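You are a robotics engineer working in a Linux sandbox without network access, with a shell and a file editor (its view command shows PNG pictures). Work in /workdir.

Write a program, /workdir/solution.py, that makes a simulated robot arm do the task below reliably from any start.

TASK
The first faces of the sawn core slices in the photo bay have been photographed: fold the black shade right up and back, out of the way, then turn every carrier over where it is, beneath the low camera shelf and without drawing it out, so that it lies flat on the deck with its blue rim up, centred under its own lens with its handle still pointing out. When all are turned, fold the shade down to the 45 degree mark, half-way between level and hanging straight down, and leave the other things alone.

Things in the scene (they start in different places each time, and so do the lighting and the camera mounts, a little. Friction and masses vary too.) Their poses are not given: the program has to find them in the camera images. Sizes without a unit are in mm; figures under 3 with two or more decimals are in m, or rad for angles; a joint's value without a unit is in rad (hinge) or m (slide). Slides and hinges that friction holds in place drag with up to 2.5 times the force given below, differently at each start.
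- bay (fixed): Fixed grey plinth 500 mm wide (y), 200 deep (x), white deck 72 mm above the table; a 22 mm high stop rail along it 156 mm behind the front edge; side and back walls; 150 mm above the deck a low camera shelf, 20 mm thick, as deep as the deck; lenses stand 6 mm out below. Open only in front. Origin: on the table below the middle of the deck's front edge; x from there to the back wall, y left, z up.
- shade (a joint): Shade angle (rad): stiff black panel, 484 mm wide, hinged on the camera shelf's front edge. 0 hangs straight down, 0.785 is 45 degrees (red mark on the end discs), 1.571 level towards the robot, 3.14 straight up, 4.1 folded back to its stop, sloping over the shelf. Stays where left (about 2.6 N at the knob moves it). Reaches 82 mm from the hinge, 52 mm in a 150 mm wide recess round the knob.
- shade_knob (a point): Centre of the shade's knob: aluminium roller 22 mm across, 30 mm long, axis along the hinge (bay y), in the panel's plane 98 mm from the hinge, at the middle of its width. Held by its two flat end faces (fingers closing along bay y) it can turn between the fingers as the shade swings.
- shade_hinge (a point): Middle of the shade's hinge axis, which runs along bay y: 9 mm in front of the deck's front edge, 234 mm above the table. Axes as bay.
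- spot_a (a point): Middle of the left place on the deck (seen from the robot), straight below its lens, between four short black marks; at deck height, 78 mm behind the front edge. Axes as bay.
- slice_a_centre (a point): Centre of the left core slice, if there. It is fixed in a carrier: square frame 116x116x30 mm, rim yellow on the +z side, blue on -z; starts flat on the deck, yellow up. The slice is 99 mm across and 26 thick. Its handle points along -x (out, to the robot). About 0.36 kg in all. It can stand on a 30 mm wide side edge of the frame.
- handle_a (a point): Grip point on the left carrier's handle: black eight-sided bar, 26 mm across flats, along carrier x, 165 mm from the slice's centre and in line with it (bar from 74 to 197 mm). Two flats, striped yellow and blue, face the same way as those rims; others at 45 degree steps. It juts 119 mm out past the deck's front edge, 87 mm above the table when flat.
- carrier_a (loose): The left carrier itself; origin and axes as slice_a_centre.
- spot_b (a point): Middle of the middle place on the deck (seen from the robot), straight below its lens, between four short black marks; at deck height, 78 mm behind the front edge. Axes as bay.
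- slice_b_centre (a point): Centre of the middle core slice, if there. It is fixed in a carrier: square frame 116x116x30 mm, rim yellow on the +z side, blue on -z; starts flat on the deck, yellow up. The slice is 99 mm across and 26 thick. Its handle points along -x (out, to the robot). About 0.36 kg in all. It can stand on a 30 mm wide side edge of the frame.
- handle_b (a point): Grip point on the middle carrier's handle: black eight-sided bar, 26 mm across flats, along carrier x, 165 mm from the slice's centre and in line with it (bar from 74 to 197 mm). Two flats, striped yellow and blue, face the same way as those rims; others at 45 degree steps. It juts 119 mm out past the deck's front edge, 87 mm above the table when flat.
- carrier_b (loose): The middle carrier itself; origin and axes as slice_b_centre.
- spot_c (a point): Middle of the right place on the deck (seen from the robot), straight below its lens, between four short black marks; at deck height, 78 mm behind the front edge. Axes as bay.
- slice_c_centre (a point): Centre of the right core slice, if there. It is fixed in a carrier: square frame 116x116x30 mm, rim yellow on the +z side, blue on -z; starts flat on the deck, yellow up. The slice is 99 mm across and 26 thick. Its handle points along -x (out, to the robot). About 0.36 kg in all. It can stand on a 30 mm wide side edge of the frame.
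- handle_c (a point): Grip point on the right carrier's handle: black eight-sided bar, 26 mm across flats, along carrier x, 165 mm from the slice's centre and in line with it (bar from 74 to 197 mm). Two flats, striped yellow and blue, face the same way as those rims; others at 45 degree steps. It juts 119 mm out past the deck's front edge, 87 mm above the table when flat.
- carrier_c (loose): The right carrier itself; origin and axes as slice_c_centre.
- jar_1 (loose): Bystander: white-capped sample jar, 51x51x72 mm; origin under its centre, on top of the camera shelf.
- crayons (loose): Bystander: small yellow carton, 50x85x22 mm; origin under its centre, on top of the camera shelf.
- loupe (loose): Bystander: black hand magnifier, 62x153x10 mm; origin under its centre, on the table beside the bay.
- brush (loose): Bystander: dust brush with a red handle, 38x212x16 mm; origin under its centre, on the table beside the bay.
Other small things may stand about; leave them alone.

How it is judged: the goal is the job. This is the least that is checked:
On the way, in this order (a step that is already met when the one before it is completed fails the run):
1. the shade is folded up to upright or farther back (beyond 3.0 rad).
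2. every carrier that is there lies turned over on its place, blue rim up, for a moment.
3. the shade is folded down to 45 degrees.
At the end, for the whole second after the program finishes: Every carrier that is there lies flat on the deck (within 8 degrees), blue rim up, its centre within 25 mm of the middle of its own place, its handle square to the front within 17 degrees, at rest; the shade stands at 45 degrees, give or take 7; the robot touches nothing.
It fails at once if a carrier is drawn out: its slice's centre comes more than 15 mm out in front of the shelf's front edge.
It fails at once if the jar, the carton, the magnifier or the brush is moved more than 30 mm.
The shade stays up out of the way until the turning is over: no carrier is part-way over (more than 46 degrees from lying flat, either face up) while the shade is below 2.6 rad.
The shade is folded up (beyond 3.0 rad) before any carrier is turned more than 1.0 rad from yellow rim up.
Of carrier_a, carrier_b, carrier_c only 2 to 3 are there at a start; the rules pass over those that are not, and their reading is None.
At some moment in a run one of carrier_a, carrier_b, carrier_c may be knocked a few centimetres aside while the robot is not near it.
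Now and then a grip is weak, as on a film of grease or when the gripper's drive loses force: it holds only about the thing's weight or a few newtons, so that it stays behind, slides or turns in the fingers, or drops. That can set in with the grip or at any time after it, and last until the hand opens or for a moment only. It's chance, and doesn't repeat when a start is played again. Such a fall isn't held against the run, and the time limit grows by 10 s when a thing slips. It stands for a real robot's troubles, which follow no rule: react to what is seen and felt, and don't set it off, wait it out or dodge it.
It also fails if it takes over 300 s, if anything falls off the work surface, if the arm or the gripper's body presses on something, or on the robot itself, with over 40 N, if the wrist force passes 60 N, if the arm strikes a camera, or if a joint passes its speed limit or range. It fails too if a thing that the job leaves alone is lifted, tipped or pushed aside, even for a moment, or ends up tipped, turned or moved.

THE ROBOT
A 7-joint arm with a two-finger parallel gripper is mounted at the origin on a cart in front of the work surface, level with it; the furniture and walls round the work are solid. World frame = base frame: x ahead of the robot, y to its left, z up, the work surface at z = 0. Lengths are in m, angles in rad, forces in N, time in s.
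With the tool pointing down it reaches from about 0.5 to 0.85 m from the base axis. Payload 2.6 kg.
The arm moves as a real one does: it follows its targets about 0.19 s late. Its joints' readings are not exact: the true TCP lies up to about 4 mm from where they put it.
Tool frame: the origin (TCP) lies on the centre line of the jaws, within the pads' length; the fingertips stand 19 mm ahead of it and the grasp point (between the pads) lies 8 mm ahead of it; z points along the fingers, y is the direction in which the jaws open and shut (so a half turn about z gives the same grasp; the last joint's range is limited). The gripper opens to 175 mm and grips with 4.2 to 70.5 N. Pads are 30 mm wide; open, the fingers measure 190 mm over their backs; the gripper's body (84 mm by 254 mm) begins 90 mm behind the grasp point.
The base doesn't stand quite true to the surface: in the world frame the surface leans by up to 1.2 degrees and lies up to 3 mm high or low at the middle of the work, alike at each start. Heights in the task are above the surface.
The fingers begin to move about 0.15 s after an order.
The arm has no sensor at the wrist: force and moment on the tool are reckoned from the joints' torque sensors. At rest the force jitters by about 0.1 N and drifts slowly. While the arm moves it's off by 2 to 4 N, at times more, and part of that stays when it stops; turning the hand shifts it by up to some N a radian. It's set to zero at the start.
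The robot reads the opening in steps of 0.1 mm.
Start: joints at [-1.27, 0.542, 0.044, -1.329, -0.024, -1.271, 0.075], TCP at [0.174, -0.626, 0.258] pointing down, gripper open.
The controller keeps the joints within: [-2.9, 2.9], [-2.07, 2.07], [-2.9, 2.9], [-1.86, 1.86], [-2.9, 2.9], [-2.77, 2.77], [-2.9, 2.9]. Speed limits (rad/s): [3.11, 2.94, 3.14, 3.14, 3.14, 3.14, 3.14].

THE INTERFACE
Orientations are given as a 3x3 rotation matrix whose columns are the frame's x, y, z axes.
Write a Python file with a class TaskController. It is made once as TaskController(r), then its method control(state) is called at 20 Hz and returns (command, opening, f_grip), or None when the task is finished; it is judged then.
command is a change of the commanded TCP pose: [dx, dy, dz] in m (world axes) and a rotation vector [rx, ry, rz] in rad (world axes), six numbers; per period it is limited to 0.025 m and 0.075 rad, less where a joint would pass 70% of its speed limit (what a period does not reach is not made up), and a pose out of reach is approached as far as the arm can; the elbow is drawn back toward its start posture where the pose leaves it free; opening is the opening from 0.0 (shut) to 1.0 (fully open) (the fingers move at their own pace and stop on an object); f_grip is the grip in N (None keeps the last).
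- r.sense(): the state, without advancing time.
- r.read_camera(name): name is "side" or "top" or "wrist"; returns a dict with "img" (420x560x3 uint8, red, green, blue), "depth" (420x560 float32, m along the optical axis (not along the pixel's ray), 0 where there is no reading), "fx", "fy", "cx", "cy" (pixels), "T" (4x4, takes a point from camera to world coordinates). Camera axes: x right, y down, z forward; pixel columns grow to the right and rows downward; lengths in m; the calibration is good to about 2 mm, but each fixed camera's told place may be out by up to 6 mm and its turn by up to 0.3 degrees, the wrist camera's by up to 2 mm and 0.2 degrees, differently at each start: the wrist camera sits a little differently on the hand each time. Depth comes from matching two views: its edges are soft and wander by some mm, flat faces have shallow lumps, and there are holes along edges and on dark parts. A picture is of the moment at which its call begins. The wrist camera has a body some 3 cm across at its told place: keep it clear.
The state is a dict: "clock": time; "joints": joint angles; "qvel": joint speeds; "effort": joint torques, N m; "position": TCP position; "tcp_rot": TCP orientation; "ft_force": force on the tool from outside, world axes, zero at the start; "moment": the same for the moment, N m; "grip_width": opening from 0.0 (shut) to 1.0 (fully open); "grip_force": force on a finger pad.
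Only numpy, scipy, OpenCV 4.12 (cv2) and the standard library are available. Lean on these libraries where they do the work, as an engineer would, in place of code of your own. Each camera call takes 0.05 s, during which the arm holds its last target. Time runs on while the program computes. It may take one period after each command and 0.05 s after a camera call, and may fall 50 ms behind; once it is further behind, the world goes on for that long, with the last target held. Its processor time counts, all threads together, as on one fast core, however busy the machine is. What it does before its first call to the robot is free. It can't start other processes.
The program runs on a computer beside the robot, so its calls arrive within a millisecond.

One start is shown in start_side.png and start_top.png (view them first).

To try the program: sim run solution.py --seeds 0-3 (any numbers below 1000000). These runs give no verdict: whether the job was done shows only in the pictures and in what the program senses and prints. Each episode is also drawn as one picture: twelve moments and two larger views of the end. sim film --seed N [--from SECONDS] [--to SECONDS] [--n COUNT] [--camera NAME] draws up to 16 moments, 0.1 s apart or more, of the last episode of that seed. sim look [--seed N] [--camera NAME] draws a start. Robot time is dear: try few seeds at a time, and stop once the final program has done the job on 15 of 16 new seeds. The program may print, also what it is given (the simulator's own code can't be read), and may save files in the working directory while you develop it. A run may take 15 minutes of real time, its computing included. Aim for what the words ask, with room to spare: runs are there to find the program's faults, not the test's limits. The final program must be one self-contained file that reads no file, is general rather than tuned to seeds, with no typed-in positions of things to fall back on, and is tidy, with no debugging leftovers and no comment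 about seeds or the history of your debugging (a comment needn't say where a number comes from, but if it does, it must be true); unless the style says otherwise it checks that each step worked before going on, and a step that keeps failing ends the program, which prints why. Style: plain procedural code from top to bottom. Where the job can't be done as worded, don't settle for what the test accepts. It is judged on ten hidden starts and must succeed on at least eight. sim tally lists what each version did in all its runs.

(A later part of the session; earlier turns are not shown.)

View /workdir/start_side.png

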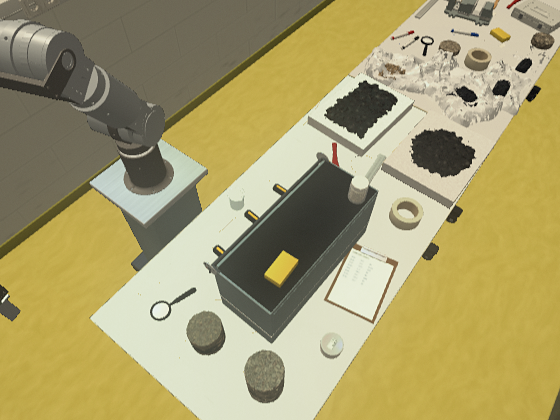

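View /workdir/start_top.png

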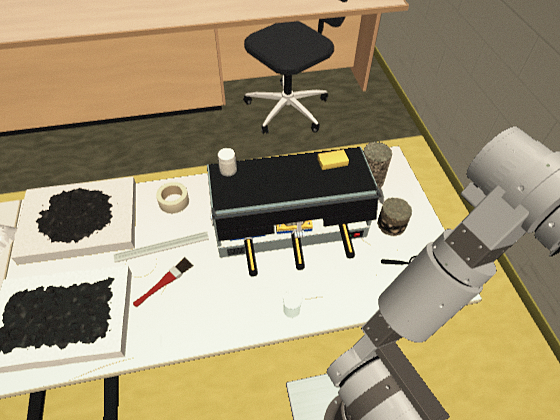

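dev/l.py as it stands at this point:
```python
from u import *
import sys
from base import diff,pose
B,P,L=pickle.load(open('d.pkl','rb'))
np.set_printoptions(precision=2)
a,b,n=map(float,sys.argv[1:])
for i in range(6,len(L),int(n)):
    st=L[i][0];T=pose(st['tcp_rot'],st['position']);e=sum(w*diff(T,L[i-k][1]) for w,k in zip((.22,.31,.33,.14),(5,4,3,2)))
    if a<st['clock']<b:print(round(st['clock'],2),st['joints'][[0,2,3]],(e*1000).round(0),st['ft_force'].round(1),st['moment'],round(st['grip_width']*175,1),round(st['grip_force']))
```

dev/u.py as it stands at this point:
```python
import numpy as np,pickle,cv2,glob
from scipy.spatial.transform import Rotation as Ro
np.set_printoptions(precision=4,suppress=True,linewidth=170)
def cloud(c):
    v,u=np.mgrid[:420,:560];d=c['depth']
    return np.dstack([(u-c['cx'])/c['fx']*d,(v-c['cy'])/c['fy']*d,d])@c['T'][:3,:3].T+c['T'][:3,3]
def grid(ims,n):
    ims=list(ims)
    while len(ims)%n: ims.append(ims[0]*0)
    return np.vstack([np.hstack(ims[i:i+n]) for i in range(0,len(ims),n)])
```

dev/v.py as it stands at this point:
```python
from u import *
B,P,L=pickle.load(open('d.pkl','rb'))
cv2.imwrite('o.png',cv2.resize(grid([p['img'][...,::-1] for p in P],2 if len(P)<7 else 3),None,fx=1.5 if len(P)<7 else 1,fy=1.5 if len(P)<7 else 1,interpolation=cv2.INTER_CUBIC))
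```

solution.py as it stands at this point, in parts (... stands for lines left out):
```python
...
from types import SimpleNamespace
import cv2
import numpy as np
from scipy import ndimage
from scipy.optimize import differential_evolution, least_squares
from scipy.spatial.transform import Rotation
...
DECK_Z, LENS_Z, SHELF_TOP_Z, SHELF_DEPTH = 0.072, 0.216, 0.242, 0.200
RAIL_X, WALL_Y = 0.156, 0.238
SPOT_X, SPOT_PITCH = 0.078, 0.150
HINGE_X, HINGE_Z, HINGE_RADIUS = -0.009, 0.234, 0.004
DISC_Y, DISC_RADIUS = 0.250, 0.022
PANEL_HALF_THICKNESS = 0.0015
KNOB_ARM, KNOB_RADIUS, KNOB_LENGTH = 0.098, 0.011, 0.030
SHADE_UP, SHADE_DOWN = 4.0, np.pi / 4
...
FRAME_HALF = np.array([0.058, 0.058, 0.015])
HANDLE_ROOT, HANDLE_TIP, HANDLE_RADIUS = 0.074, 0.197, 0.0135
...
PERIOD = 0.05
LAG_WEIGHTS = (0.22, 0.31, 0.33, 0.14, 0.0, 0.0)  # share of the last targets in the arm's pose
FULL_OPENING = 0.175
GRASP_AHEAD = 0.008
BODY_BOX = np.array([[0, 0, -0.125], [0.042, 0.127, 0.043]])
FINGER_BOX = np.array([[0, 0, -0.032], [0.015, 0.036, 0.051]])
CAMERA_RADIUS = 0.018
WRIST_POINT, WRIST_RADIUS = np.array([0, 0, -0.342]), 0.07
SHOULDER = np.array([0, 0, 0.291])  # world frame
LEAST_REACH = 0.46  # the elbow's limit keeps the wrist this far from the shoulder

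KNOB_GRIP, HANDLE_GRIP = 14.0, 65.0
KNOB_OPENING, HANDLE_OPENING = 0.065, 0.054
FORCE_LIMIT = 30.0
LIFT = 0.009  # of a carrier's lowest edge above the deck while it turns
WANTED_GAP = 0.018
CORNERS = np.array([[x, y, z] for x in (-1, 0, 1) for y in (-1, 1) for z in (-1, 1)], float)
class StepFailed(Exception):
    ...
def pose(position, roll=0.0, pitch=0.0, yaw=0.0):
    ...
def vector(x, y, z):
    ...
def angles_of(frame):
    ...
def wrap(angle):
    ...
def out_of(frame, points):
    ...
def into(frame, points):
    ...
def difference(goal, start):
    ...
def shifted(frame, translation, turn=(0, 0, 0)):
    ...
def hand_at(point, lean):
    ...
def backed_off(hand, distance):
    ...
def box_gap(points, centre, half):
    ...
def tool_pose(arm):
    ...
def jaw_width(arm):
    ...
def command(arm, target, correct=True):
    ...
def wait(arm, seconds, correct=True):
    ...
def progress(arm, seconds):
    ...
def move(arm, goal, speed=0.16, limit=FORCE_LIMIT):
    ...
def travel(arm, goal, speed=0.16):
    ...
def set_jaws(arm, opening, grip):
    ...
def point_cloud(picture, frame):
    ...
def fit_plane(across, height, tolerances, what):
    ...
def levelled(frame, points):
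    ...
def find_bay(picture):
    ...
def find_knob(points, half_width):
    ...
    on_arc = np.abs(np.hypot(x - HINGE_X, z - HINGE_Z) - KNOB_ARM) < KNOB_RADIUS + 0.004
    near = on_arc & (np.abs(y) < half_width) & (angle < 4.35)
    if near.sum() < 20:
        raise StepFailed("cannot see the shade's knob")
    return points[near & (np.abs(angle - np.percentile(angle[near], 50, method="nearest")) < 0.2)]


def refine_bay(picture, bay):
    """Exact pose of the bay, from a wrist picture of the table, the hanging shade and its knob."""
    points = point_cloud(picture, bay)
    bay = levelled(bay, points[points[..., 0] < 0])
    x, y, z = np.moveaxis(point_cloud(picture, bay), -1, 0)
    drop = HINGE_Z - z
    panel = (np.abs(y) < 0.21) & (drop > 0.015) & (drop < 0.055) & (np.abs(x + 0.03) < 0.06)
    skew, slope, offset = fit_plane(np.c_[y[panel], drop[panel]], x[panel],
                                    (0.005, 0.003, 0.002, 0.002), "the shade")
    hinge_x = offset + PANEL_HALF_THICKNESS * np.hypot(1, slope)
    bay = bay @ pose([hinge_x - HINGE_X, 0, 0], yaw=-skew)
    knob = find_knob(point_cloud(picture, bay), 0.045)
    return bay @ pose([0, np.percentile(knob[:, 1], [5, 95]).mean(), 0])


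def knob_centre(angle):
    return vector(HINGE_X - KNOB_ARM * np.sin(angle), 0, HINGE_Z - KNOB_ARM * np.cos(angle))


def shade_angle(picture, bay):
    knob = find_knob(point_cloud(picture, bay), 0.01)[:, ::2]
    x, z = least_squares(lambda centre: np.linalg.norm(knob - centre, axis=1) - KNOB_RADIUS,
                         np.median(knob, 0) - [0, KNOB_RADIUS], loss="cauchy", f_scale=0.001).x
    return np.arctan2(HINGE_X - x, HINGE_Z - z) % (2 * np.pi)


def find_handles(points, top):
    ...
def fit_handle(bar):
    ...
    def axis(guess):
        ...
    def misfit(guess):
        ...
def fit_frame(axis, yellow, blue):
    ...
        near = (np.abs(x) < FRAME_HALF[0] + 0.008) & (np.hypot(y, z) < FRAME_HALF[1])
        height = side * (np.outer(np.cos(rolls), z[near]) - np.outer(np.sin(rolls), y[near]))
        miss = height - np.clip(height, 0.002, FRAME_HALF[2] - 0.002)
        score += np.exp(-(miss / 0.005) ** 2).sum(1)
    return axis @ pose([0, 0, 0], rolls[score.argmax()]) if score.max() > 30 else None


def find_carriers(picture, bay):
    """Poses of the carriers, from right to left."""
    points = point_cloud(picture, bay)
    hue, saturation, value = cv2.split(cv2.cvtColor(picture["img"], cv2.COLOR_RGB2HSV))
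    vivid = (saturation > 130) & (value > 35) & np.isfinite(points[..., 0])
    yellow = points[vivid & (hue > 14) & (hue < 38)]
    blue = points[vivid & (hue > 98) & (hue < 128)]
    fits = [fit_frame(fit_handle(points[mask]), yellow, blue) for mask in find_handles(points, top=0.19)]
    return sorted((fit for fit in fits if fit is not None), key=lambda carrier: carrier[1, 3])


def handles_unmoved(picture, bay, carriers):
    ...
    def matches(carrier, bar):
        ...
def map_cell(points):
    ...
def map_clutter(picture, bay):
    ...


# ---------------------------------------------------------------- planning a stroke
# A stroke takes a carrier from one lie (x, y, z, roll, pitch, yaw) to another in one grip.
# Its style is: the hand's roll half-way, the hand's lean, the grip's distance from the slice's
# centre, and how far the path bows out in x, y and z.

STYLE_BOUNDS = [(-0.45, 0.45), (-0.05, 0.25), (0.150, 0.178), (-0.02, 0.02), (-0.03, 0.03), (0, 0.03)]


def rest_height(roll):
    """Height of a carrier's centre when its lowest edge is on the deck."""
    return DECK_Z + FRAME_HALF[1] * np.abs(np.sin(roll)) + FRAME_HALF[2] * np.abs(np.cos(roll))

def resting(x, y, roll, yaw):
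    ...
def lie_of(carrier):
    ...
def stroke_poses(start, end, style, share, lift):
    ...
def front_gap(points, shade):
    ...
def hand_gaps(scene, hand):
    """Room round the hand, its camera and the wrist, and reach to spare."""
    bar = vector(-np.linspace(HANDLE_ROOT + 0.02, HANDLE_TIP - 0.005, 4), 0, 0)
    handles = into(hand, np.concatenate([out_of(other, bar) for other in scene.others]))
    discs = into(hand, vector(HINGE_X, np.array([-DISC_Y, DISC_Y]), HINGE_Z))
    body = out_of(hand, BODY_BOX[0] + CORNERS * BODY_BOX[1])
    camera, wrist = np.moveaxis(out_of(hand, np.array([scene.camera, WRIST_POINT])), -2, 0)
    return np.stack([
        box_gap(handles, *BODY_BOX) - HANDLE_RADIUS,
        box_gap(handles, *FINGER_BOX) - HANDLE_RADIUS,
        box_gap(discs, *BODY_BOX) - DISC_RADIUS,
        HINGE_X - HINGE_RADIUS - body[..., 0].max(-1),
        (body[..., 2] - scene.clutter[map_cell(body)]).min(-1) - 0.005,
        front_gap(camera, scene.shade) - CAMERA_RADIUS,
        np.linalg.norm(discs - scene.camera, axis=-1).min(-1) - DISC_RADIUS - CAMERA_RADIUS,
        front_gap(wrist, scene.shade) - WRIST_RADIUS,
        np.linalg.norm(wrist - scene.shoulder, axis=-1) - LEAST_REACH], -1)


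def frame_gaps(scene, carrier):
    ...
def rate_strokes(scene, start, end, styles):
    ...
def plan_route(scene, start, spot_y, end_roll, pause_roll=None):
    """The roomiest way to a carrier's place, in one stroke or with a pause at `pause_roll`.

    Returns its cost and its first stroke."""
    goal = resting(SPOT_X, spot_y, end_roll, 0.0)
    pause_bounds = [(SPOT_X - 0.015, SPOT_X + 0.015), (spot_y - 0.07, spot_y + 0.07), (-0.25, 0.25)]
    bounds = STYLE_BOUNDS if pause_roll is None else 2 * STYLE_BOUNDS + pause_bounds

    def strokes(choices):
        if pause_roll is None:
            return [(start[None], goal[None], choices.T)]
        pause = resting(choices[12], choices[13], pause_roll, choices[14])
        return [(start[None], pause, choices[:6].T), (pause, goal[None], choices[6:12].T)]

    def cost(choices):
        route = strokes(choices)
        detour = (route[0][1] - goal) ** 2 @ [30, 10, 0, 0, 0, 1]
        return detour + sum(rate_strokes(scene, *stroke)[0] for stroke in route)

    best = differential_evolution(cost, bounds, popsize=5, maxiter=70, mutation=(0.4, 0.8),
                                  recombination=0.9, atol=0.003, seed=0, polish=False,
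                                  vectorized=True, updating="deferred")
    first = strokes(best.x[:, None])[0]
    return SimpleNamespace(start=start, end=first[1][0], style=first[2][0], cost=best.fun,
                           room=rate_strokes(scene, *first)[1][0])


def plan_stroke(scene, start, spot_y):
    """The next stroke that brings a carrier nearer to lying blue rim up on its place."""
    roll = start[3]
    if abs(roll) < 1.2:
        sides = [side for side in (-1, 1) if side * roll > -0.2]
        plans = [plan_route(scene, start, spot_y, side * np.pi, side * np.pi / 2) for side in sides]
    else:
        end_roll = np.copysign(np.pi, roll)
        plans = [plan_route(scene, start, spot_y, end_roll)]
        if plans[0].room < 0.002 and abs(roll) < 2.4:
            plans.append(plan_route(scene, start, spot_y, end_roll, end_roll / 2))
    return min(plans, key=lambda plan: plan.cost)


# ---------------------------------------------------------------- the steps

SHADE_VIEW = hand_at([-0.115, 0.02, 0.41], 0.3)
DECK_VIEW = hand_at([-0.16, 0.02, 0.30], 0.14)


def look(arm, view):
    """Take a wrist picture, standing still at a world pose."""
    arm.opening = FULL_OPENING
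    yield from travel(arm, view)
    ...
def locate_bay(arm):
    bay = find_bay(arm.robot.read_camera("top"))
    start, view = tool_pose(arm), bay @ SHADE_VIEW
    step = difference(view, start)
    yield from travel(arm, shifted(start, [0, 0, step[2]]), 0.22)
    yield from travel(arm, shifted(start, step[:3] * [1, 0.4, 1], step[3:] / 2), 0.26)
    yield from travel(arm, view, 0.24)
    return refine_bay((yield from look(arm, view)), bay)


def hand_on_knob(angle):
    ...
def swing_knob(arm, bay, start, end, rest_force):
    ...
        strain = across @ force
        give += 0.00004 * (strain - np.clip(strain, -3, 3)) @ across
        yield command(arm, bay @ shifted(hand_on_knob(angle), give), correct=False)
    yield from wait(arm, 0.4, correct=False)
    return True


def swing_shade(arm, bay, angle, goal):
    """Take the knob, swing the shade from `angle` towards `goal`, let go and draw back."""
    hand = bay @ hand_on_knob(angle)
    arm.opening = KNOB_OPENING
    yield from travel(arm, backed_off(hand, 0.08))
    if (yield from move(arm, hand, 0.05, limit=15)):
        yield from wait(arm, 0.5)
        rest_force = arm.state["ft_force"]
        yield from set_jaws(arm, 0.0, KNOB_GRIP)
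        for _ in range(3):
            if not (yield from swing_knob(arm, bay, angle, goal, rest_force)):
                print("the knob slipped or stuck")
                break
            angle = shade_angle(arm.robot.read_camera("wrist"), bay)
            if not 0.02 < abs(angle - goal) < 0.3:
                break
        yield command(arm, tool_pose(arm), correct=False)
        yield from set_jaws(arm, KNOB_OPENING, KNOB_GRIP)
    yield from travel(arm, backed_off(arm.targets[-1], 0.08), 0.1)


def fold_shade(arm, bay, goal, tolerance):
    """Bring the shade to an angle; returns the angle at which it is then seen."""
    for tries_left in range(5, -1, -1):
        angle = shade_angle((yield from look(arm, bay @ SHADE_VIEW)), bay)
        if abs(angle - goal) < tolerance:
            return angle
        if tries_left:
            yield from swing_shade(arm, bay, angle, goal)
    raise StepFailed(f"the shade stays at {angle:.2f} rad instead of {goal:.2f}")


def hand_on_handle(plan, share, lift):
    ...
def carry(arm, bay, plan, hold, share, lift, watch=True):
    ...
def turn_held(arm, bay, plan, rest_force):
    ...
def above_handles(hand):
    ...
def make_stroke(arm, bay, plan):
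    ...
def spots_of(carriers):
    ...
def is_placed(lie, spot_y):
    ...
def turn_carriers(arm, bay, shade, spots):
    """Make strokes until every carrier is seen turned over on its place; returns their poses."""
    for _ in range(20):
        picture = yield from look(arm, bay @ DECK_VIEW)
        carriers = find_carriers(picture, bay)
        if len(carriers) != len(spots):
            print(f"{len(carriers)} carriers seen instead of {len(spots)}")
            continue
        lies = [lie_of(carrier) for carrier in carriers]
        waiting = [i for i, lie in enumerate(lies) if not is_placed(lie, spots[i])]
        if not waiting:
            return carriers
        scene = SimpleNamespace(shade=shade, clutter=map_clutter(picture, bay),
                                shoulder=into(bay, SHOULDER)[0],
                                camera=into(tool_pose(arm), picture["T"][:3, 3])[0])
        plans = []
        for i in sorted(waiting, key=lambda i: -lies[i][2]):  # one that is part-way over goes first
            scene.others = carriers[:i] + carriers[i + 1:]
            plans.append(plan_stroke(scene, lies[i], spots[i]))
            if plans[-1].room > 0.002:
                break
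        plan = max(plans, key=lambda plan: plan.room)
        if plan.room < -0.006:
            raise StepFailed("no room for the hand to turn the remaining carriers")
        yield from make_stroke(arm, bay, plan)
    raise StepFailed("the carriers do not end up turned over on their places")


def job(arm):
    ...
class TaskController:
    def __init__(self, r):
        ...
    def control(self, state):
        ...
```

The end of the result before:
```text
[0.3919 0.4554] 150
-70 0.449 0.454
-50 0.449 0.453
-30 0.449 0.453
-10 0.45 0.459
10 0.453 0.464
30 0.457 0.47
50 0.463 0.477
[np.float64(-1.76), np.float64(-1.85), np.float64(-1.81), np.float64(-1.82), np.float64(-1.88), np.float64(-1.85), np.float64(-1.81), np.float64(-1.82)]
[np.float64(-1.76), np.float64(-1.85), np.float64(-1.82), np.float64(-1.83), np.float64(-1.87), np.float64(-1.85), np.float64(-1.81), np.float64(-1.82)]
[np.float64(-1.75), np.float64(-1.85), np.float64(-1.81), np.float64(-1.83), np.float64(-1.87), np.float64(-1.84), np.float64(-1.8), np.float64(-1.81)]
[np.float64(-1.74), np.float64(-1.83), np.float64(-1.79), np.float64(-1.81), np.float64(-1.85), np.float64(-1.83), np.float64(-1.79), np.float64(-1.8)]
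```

```bash
cd /workdir; python3 - <<'E'
s=open('solution.py').read()
def R(a,b):
    global s
    assert a in s,a; s=s.replace(a,b)
R('LEAST_REACH = 0.46  # the elbow\'s limit keeps the wrist this far from the shoulder','LEAST_REACH = 0.453  # the elbow\'s limit keeps the wrist this far from the shoulder,\nLEFT_TILT_REACH = 0.02  # and up to this much farther when the hand comes from the left')
R('''        np.linalg.norm(wrist - scene.shoulder, axis=-1) - LEAST_REACH], -1)''','''        np.linalg.norm(wrist - scene.shoulder, axis=-1) - least_reach], -1)''')
R('''    return np.stack([
        box_gap(handles, *BODY''','''    least_reach = LEAST_REACH + LEFT_TILT_REACH * np.maximum(-hand[..., 1, 2], 0)
    return np.stack([
        box_gap(handles, *BODY''')
R('hand_at([-0.16, 0.02, 0.30], 0.14)','hand_at([-0.17, 0.02, 0.29], 0.05)')
R('(0.150, 0.178)','(0.150, 0.181)')
R('maxiter=70','maxiter=130')
R('(-0.45, 0.45)','(-0.5, 0.5)')
open('solution.py','w').write(s)
E
cat > dev/hook.txt <<'E'

import pickle as _pk
_np=np.set_printoptions(precision=3,suppress=True,linewidth=200)
_D=dict(P=[],L=[],B=None,arm=None)
def _t(): return '%.1f'%_D['arm'].state['clock']
def _wrap(name,show):
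    f=globals()[name]
    def g(*a,**k):
        o=f(*a,**k);print(_t(),name,show(o));return o
    globals()[name]=g
_f6=lambda T:np.r_[T[:3,3],angles_of(T)]
def _b(o): _D['B']=o;return _f6(o)
_wrap('refine_bay',_b);_wrap('shade_angle',lambda o:round(o,3));_wrap('find_carriers',lambda o:' '.join(str(_f6(c)) for c in o))
_wrap('plan_stroke',lambda p:'%s %s cost %.2f room %.1f'%(p.end[[0,1,3,5]],p.style,p.cost,p.room*1e3))
def _gw(name):
    f=globals()[name]
    def g(*a,**k):
        n=len(_D['L']);o=yield from f(*a,**k);L=_D['L'][n:]
        if L: print(_t(),'  ',name,'maxF %.1f w %.1f..%.1f'%(max(np.linalg.norm(s['ft_force']) for s,_ in L),L[0][0]['grip_width']*175,L[-1][0]['grip_width']*175))
        return o
    globals()[name]=g
_gw('turn_held');_gw('swing_shade')
_TC=TaskController
class _R:
    def __init__(s,r): s.r=r;s.sense=r.sense
    def read_camera(s,n):
        c=s.r.read_camera(n);_D['P'].append(dict(c,st=_D['arm'].state));return c
class TaskController(_TC):
    def __init__(s,r): super().__init__(_R(r));_D['arm']=s.arm
    def control(s,st):
        _D['L'].append((st,s.arm.targets[-1]));o=super().control(st)
        if o is None:
            k='%06d'%(int(abs(_D['P'][0]['T'][0,3])*1e7)%1000000);print('log',k)
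            _pk.dump((_D['B'],_D['P'],_D['L']),open('/workdir/dev/r/%s.pkl'%k,'wb'))
        return o
E
mkdir -p dev/r; cat > dev/run.sh <<'E'
cd /workdir; cat solution.py dev/hook.txt $2 > dev/dbg.py; sim run dev/dbg.py --seeds $1
E
time sh dev/run.sh 2
```

```text
seed 2: ran (155.39 s, 2.09 s of it while the program computed)
  peaks (forces smoothed over 0.04 s; joint_speed as a share of its limit): {'wrist_N': 11.17, 'joint_speed': 0.51}
  printed:
    5.0 refine_bay [ 0.557  0.036  0.002  0.018 -0.011 -0.125]
    6.2 shade_angle 0.459
    18.3 shade_angle 3.943
    19.5 shade_angle 3.994
    21.2    swing_shade maxF 12.0 w 175.0..65.0
    23.1 shade_angle 3.996
    24.8 find_carriers [ 0.084 -0.156  0.087  0.017  0.001  0.058] [ 0.083  0.004  0.087  0.    -0.001  0.004] [ 0.084  0.146  0.087 -0.017 -0.002 -0.028]
    25.8 find_carriers [ 0.085 -0.156  0.087  0.     0.002  0.055] [ 0.083  0.004  0.087  0.    -0.     0.006] [ 0.085  0.145  0.087 -0.    -0.004 -0.033]
    25.8 plan_stroke [ 0.078 -0.155  1.571 -0.142] [ 0.493 -0.028  0.181 -0.004 -0.006  0.001] cost 0.12 room 13.0
    37.6    turn_held maxF 6.1 w 26.5..26.5
    43.2 find_carriers [ 0.078 -0.153  0.129  1.641  0.002 -0.136] [ 0.085  0.004  0.087 -0.017 -0.001  0.006] [ 0.082  0.146  0.087  0.    -0.003 -0.031]
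    43.2 plan_stroke [ 0.078 -0.15   3.142  0.   ] [ 0.157  0.063  0.181  0.004 -0.007  0.007] cost 0.02 room 14.7
    54.1    turn_held maxF 12.5 w 26.1..25.7
    59.3 find_carriers [ 0.048 -0.121  0.087  3.142  0.002 -0.125] [ 0.084  0.002  0.086  0.     0.003 -0.004] [ 0.084  0.144  0.087 -0.017 -0.004 -0.038]
    59.3 plan_stroke [ 0.078 -0.15   3.142  0.   ] [-0.377 -0.037  0.181 -0.001 -0.011  0.006] cost 0.11 room 12.9
    66.6    turn_held maxF 6.5 w 26.7..26.7
    70.5 find_carriers [ 0.081 -0.149  0.087 -3.124  0.001  0.014] [ 0.083  0.004  0.086 -0.017  0.004  0.007] [ 0.083  0.146  0.087 -0.017 -0.002 -0.031]
    70.5 plan_stroke [ 0.063 -0.065  1.571  0.033] [0.34  0.047 0.181 0.012 0.027 0.007] cost 1.46 room 12.9
    81.8    turn_held maxF 5.7 w 26.7..26.7
    86.7 find_carriers [ 0.08  -0.151  0.087  3.142 -0.     0.004] [ 0.062 -0.063  0.13   1.571 -0.001  0.046] [ 0.084  0.145  0.086  0.    -0.002 -0.037]
    86.7 plan_stroke [0.078 0.    3.142 0.   ] [-0.5    0.039  0.161  0.009  0.001  0.002] cost 0.70 room 4.6
    98.9    turn_held maxF 6.1 w 26.5..26.5
    102.5 find_carriers [ 0.081 -0.151  0.087  3.142  0.001  0.007] [0.082 0.002 0.086 3.142 0.002 0.019] [ 0.079  0.15   0.087  0.    -0.002 -0.005]
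    102.5 plan_stroke [0.081 0.164 1.571 0.189] [-0.161  0.099  0.179 -0.011  0.002  0.003] cost 0.07 room 16.1
    114.7    turn_held maxF 7.2 w 26.2..26.1
    118.5 find_carriers [ 0.08  -0.152  0.087  3.142  0.    -0.001] [0.079 0.001 0.086 3.142 0.003 0.014] [0.082 0.16  0.128 1.518 0.002 0.173]
    118.5 plan_stroke [0.078 0.15  3.142 0.   ] [-0.483  0.074  0.168 -0.007 -0.002  0.002] cost 0.03 room 16.4
    130.5    turn_held maxF 7.3 w 26.5..26.5
    134.3 find_carriers [ 0.078 -0.15   0.087  3.142 -0.001  0.009] [ 0.082  0.003  0.087  3.124 -0.001  0.028] [ 0.081  0.148  0.086  3.142 -0.    -0.004]
    135.8 shade_angle 3.995
    147.6 shade_angle 0.872
    148.8 shade_angle 0.786
    150.5    swing_shade maxF 12.1 w 175.0..65.0
    152.2 shade_angle 0.778
    done: 3 carriers turned, shade at 44.6 degrees
    log 245944
seed 2 drawn, picture: /workdir/pics/film_16_2.png
1 run

real	4m0.775s
user	0m0.048s
sys	0m0.010s
```

View /workdir/pics/film_16_2.png

```bash
cd /workdir/dev; cp r/245944.pkl d.pkl; python3 l.py 46 58 5; python3 l.py 89 102 6; cat > v.py <<'E'
from u import *
import sys
B,P,L=pickle.load(open('r/%s.pkl'%sys.argv[1],'rb'))
ims=[]
for p in P:
    t=p['st']['clock']
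    if float(sys.argv[2])<t<float(sys.argv[3]):
        im=p['img'][:305,:,::-1].copy();cv2.putText(im,'%.1f'%t,(5,300),0,.7,(0,0,255),2);ims.append(im)
cv2.imwrite('o.png',grid(ims,3))
E
python3 v.py 245944 25 200
```

View /workdir/dev/o.png

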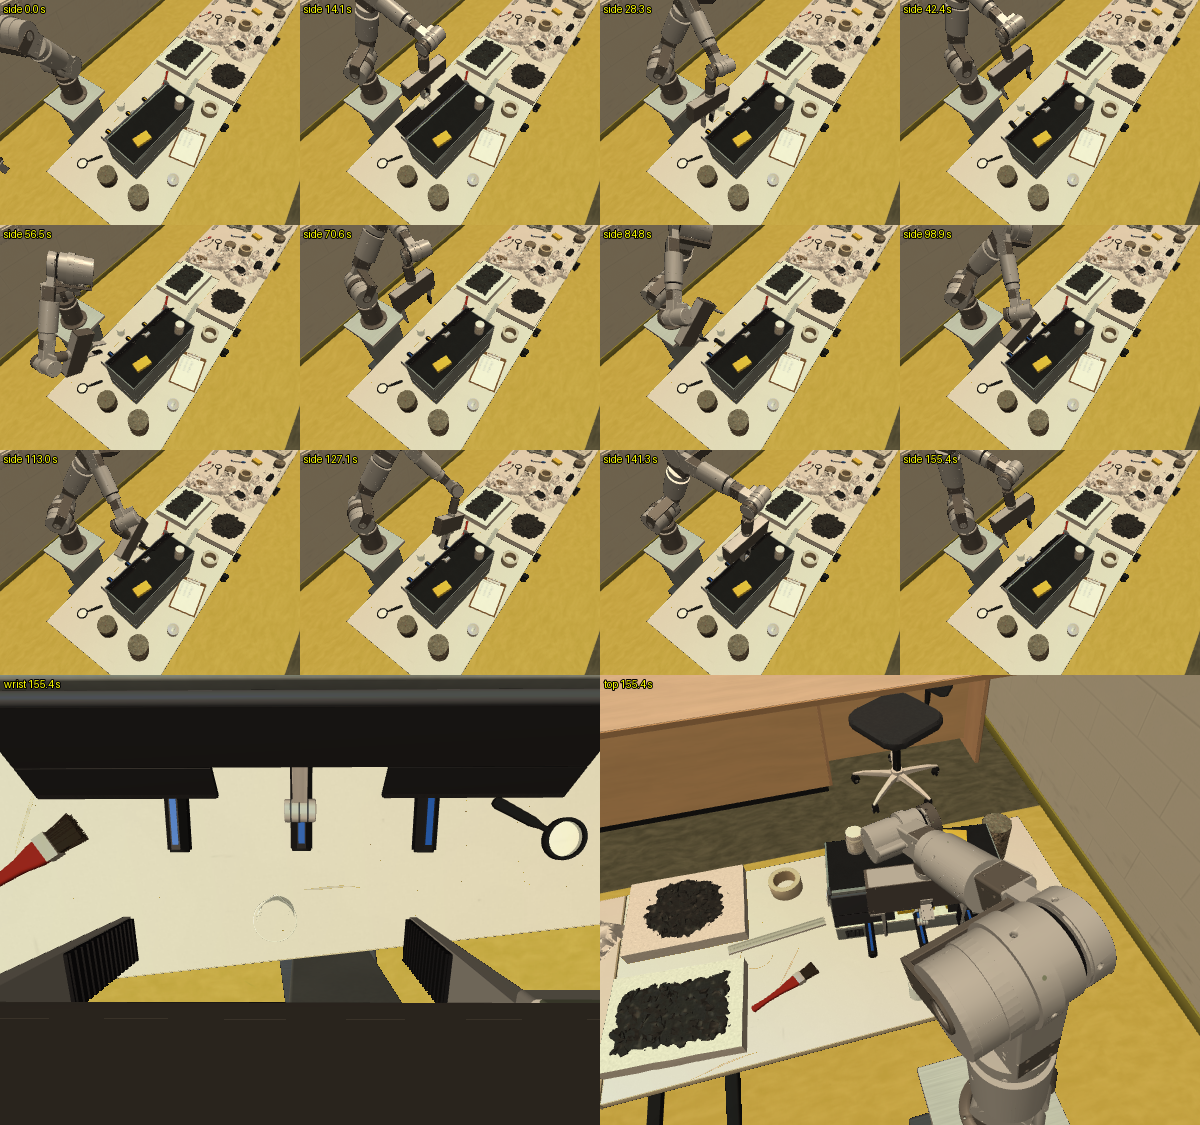

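```text
46.03 [ 0.96 -1.05 -1.83] [ 0. -0.  0. -2. -0.  1.] [ 1.   0.3 -1.1] [ 0.76 -0.05  0.03] 54.0 0
46.28 [ 0.95 -1.05 -1.84] [ 0.  0.  0. -2. -0.  0.] [ 0.3  1.4 -2.1] [ 0.68 -0.12 -0.02] 54.0 0
46.53 [ 0.95 -1.05 -1.84] [ 1.  0.  0. -1. -1.  2.] [ 0.9  2.2 -1.1] [ 0.6  -0.07 -0.01] 54.0 0
46.78 [ 0.95 -1.05 -1.84] [ 1.  0.  0. -1. -1.  2.] [ 0.5  2.4 -1.2] [ 0.59 -0.09 -0.03] 54.0 0
47.03 [ 0.95 -1.05 -1.84] [ 0.  0. -0. -1. -1.  2.] [ 0.8  1.9 -2.6] [ 0.81 -0.14  0.05] 26.8 14
47.28 [ 0.95 -1.05 -1.84] [ 0.  0. -0. -1. -1.  2.] [ 0.1  2.4 -2.9] [ 0.96 -0.01  0.05] 26.1 65
47.53 [ 0.95 -1.05 -1.84] [ 1.  0.  0. -1. -1.  1.] [ 0.5  2.  -2.9] [ 1.01 -0.05  0.11] 26.1 65
47.78 [ 0.95 -1.05 -1.84] [ 0. -0. -0. -2. -1.  1.] [ 0.7  2.5 -3.2] [ 1.04 -0.05  0.13] 26.1 65
48.03 [ 0.95 -1.06 -1.84] [-0. -1. -0. -2.  1. -1.] [ 0.7  1.8 -4.8] [ 1.27  0.43 -0.01] 26.1 65
48.28 [ 0.95 -1.06 -1.84] [ 0. -0. -0. -1. -1.  1.] [ 0.9  1.5 -5.4] [1.32 0.43 0.03] 26.1 65
48.53 [ 0.95 -1.06 -1.84] [ 1.  1.  0. -2.  0.  4.] [ 0.8  0.9 -4.4] [1.35 0.39 0.05] 26.1 65
48.78 [ 0.94 -1.06 -1.84] [ 0.  0.  0. -1. -0.  2.] [ 0.2  1.9 -4.8] [ 1.21  0.4  -0.  ] 26.1 65
49.03 [ 0.92 -1.07 -1.85] [ 0. -0.  0. -1. -0.  1.] [-0.1  2.4 -5.1] [ 1.12  0.39 -0.04] 26.1 65
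49.28 [ 0.9  -1.09 -1.85] [ 0. -0.  0. -2. -0.  0.] [-0.1  2.5 -5.4] [ 1.03  0.42 -0.03] 26.1 65
49.53 [ 0.86 -1.11 -1.86] [ 1. -0.  0. -3. -1.  1.] [ 0.1  2.3 -4.3] [ 0.85  0.5  -0.03] 26.1 65
49.78 [ 0.81 -1.13 -1.86] [ 0. -0.  0. -4. -1. -0.] [-0.2  2.8 -5.1] [ 0.71  0.49 -0.06] 26.1 65
50.03 [ 0.74 -1.13 -1.86] [ 0. -1.  1. -5. -1. -1.] [-1.3  1.3 -4.4] [ 0.57  0.52 -0.12] 26.1 65
50.28 [ 0.65 -1.11 -1.86] [ 1. -2.  1. -6. -1. -2.] [-0.2  2.5 -3.7] [ 0.27  0.64 -0.07] 26.1 65
50.53 [ 0.53 -1.05 -1.86] [ 0. -2.  1. -5. -1. -3.] [-0.   1.7 -3.9] [ 0.07  0.79 -0.04] 25.6 65
50.78 [ 0.39 -0.97 -1.86] [-1. -1.  0. -3.  1. -4.] [ 0.3  2.4 -2.9] [-0.24  0.81 -0.01] 25.6 65
51.03 [ 0.24 -0.89 -1.85] [-1. -1.  0. -4.  1. -4.] [-0.9  1.7 -1.8] [-0.56  0.82 -0.12] 25.6 65
51.28 [ 0.09 -0.82 -1.84] [-1. -1.  1. -4.  0. -4.] [ 0.1  1.7 -4.1] [-0.6   0.81 -0.04] 25.6 65
51.53 [-0.04 -0.75 -1.82] [-1. -1.  1. -5.  1. -4.] [ 1.5  1.7 -2.9] [-0.91  0.88  0.09] 25.6 65
51.78 [-0.15 -0.69 -1.8 ] [-1. -1.  0. -5.  1. -4.] [-1.6  0.3 -3.2] [-1.08  0.91 -0.14] 25.6 65
52.03 [-0.24 -0.64 -1.78] [-1. -1.  0. -4.  1. -3.] [ 0.2  1.4 -2.2] [-1.3   0.94 -0.02] 25.6 65
52.28 [-0.31 -0.59 -1.76] [ 0.  0.  0. -0.  0. -1.] [ 0.5  0.5 -3.3] [-1.39  0.91  0.02] 25.6 65
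52.53 [-0.36 -0.55 -1.74] [ 0.  1. -0.  2. -1.  1.] [ 0.1 -0.4 -3.2] [-1.52  0.93  0.01] 25.6 65
52.78 [-0.4  -0.52 -1.73] [ 1.  1.  0.  3. -1.  2.] [-0.9 -0.2 -3.2] [-1.6   0.96 -0.07] 25.6 65
53.03 [-0.42 -0.51 -1.72] [ 1.  1.  0.  4. -3.  2.] [-1.2 -0.7 -1.3] [-1.56  0.6  -0.06] 25.6 65
53.28 [-0.43 -0.5  -1.71] [ 1.  1.  1.  4. -4.  3.] [-1.8 -0.2  0.5] [-1.22 -0.   -0.  ] 25.6 65
53.53 [-0.44 -0.49 -1.71] [ 1.  1.  1.  5. -4.  3.] [-1.6  0.3  1.8] [-0.92 -0.42  0.01] 25.6 65
53.78 [-0.44 -0.49 -1.71] [ 1.  2.  3.  9. -6.  5.] [-1.9  3.8 10.7] [ 0.28 -0.98  0.6 ] 25.6 65
54.03 [-0.44 -0.49 -1.71] [ 1.  3.  2.  8. -6.  6.] [-0.5  3.1 11.2] [ 0.22 -1.21  0.39] 25.7 65
54.28 [-0.44 -0.49 -1.71] [ 1.  1.  0.  3. -2.  2.] [-0.5  1.6  3. ] [-0.96  0.06 -0.06] 26.2 14
54.53 [-0.44 -0.49 -1.71] [ 1.  1. -0.  2. -1.  1.] [-0.2  0.1  0.8] [-1.08  0.24 -0.02] 53.5 0
54.78 [-0.44 -0.49 -1.71] [ 1.  1. -0.  2. -0.  1.] [-0.7  0.   0.8] [-1.1   0.25 -0.06] 54.0 0
55.03 [-0.45 -0.49 -1.71] [-0.  1. -1.  4.  1.  2.] [-1.1  1.   0.6] [-1.1   0.28 -0.09] 54.0 0
55.28 [-0.47 -0.49 -1.68] [ 1.  1. -0.  1. -1.  2.] [-1.4  1.1  0.7] [-1.04  0.28 -0.14] 54.0 0
55.53 [-0.5  -0.48 -1.67] [ 1.  0. -1.  0. -1. -0.] [-0.2 -0.9  0.5] [-1.1   0.23 -0.03] 54.0 0
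55.78 [-0.51 -0.46 -1.67] [ 1.  0. -0.  1. -0.  2.] [ 0.3 -0.2  0.5] [-1.2   0.24  0.  ] 54.0 0
56.03 [-0.51 -0.46 -1.67] [ 0.  1.  0.  2. -0.  1.] [-1.2 -0.2 -1.6] [-0.94  0.23 -0.07] 54.0 0
56.28 [-0.51 -0.45 -1.66] [ 1.  0. -1.  1. -2.  2.] [ 0.1  0.2 -0.4] [-0.94  0.19 -0.  ] 54.0 0
56.53 [-0.52 -0.44 -1.65] [ 1.  0. -1.  1. -2.  2.] [-0.3  0.6  0.1] [-1.    0.23 -0.04] 54.0 0
56.78 [-0.51 -0.43 -1.67] [ 0.  0. -1. -0.  2. -1.] [-0.9 -1.5 -0.7] [-1.11  0.24 -0.06] 98.6 0
57.03 [-0.4  -0.47 -1.74] [ 1.  0. -1.  1.  4. -0.] [0.1 0.2 0.2] [-0.98  0.2  -0.01] 167.5 0
57.28 [-0.16 -0.56 -1.81] [ 0.  0. -1.  2.  7.  0.] [-0.  -0.4  1.1] [-0.87  0.19 -0.02] 174.9 0
57.53 [ 0.2  -0.72 -1.85] [ 0.  1.  0. 10. -1.  6.] [-0.6  3.1  0.7] [-0.52  0.15 -0.08] 175.0 0
57.78 [ 0.46 -0.84 -1.86] [ 0.  2. -0.  4. -2.  5.] [-0.1  2.   1.4] [-0.56  0.15 -0.05] 175.0 0
89.12 [ 1.28 -1.32 -1.64] [ 0.  1.  0.  0. -0.  3.] [-0.2  2.1 -1.5] [ 1.03 -0.08  0.01] 54.0 0
89.42 [ 1.28 -1.28 -1.64] [ 1.  1. -0. -0. -1.  2.] [-0.4  2.1 -1.7] [ 1.01 -0.09  0.01] 54.0 0
89.72 [ 1.28 -1.22 -1.64] [ 0.  0.  0. -0. -1.  1.] [-0.9  0.9 -1.6] [ 1.08 -0.13  0.02] 54.0 0
90.02 [ 1.26 -1.15 -1.63] [ 0. -0.  1. -3.  1.  1.] [-1.6  1.1 -0.4] [ 1.09 -0.11  0.01] 54.0 0
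90.32 [ 1.26 -1.1  -1.64] [ 1.  0.  0. -2. -0.  3.] [-1.5  4.2 -0.4] [ 0.95 -0.   -0.  ] 54.0 0
90.62 [ 1.24 -1.07 -1.67] [ 0. -0.  0. -1. -0.  1.] [-0.9  3.   0.4] [ 1.    0.13 -0.04] 54.0 0
90.92 [ 1.22 -1.05 -1.7 ] [ 0.  0.  0. -2. -0.  0.] [-0.8  1.6  0.4] [ 1.03  0.08 -0.03] 54.0 0
91.22 [ 1.22 -1.05 -1.71] [ 1.  0.  0. -2. -0.  1.] [-0.4  1.5 -0.2] [ 1.03  0.02 -0.02] 54.0 0
91.52 [ 1.22 -1.04 -1.71] [ 0.  0.  0. -2. -0.  2.] [-0.5  1.6  0. ] [ 1.03  0.04 -0.03] 54.0 0
91.82 [ 1.22 -1.04 -1.71] [ 0.  0. -0. -1. -0.  1.] [-0.4  1.2 -1.6] [ 1.31  0.06 -0.02] 27.2 14
92.12 [ 1.22 -1.04 -1.71] [ 1.  0. -0. -1.  0.  2.] [-0.8  1.3 -2.3] [1.41 0.15 0.07] 26.5 65
92.42 [ 1.22 -1.04 -1.71] [ 1.  0. -0. -1.  0.  2.] [-0.5  1.3 -2.5] [1.46 0.22 0.08] 26.5 65
92.72 [ 1.22 -1.04 -1.71] [ 0. -0. -1. -0.  2.  1.] [-2.   2.  -3.2] [ 1.83  0.54 -0.01] 26.5 65
93.02 [ 1.22 -1.05 -1.71] [ 0. -0. -0. -1.  0.  0.] [-0.7  2.2 -4.5] [ 1.75  0.57 -0.02] 26.5 65
93.32 [ 1.22 -1.05 -1.71] [ 0.  0.  0. -2.  1.  2.] [-1.   1.6 -4.1] [ 1.82  0.58 -0.01] 26.5 65
93.62 [ 1.21 -1.05 -1.72] [ 0.  0.  0. -2. -0.  2.] [-2.2  1.5 -4.2] [1.81 0.44 0.01] 26.5 65
93.92 [ 1.2  -1.05 -1.72] [ 1. -0.  1. -2. -2.  1.] [-1.   0.8 -4.7] [1.78 0.27 0.  ] 26.5 65
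94.22 [ 1.18 -1.04 -1.73] [ 0.  0.  0. -2. -0.  1.] [-0.2  1.6 -5.1] [1.75 0.42 0.01] 26.5 65
94.52 [ 1.16 -1.03 -1.73] [ 0. -0.  0. -2. -0.  1.] [-0.7  2.1 -3.3] [1.6  0.37 0.  ] 26.5 65
94.82 [ 1.13 -1.02 -1.75] [ 0. -0.  0. -3. -0.  0.] [-0.2  2.  -4.6] [1.46 0.43 0.  ] 26.5 65
95.12 [ 1.1  -1.   -1.76] [-0. -0.  0. -3.  0. -0.] [ 0.4  2.1 -5.6] [ 1.31  0.45 -0.01] 26.5 65
95.42 [ 1.04 -0.96 -1.77] [-0. -0.  0. -3.  0. -1.] [ 0.5  2.8 -3.8] [1.01 0.5  0.01] 26.5 65
95.72 [ 0.98 -0.92 -1.79] [-0. -1.  0. -3.  1. -1.] [-1.7  1.3 -3.9] [ 0.86  0.38 -0.09] 26.5 65
96.02 [ 0.89 -0.86 -1.81] [-1. -1.  0. -3.  1. -1.] [-0.9  1.5 -4. ] [ 0.6   0.46 -0.07] 26.5 65
96.32 [ 0.79 -0.81 -1.83] [-1. -1.  0. -3.  1. -1.] [ 0.4  0.8 -4.7] [0.43 0.54 0.02] 26.5 65
96.62 [ 0.7  -0.77 -1.85] [-0. -1.  0. -3. -0. -1.] [-0.4  1.3 -3.9] [ 0.12  0.54 -0.05] 26.5 65
96.92 [ 0.62 -0.76 -1.86] [-0. -0.  1. -2. -1. -1.] [-1.   0.8 -3.7] [-0.07  0.57 -0.07] 26.5 65
97.22 [ 0.56 -0.78 -1.86] [-0. -0.  1. -2. -1. -1.] [-0.1  0.4 -3.6] [-0.29  0.64 -0.  ] 26.5 65
97.52 [ 0.52 -0.8  -1.86] [ 0. -0.  1. -2. -1. -1.] [-1.2  0.7 -3.2] [-0.46  0.65 -0.11] 26.5 65
97.82 [ 0.5  -0.82 -1.86] [ 0. -0.  0. -2. -1. -1.] [-0.8  1.2 -3.1] [-0.56  0.66 -0.09] 26.5 65
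98.12 [ 0.49 -0.83 -1.86] [ 1. -0.  0. -2. -1. -0.] [-1.1  0.7 -3.5] [-0.53  0.65 -0.11] 26.5 65
98.42 [ 0.5  -0.85 -1.86] [ 1. -1.  0. -1. -2. -1.] [-0.6  1.3 -3. ] [-0.6   0.67 -0.08] 26.5 65
98.72 [ 0.5  -0.87 -1.86] [ 1. -0.  0. -2. -0. -0.] [-1.1  0.4 -2.6] [-0.61  0.56 -0.12] 26.5 65
99.02 [ 0.51 -0.87 -1.86] [ 1.  0.  0. -1. -2.  0.] [-1.2  1.  -0.1] [-0.5   0.2   0.01] 27.2 14
99.32 [ 0.51 -0.87 -1.86] [ 1. -0.  0. -1. -2. -0.] [-0.6  1.   1.1] [-0.47  0.11 -0.06] 53.9 0
99.62 [ 0.51 -0.87 -1.86] [ 1.  0.  0. -1. -2. -0.] [-0.7  0.8  0.9] [-0.46  0.11 -0.08] 54.0 0
99.92 [ 0.51 -0.89 -1.85] [-2. -0. -1. -0.  3. -2.] [-0.4  2.1 -0.2] [-0.4   0.12 -0.06] 54.0 0
100.22 [ 0.52 -0.92 -1.83] [ 1.  0. -0. -1. -3. -0.] [-1.3 -0.  -0.5] [-0.28  0.07 -0.1 ] 54.0 0
100.52 [ 0.53 -0.94 -1.82] [ 0.  0.  0. -1.  1. -1.] [-0.8  1.1 -1.3] [-0.35  0.08 -0.09] 54.0 0
100.82 [ 0.57 -0.99 -1.79] [ 1.  0.  0. -1. -3.  0.] [-0.1  2.   1. ] [-0.45  0.11 -0.06] 54.0 0
101.12 [ 0.6  -1.03 -1.76] [ 1.  0. -1. -1. -2. -0.] [-0.9  1.   0.2] [-0.4   0.06 -0.13] 54.0 0
101.42 [ 0.77 -1.14 -1.77] [ 0. -1. -0. -3.  4. -4.] [-0.5  0.6 -1. ] [-0.26  0.04 -0.08] 126.8 0
101.72 [ 1.1  -1.35 -1.77] [ 2.  0. -2.  8. -0.  4.] [-0.6  0.8  2.2] [-0.17  0.13 -0.01] 174.7 0
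```

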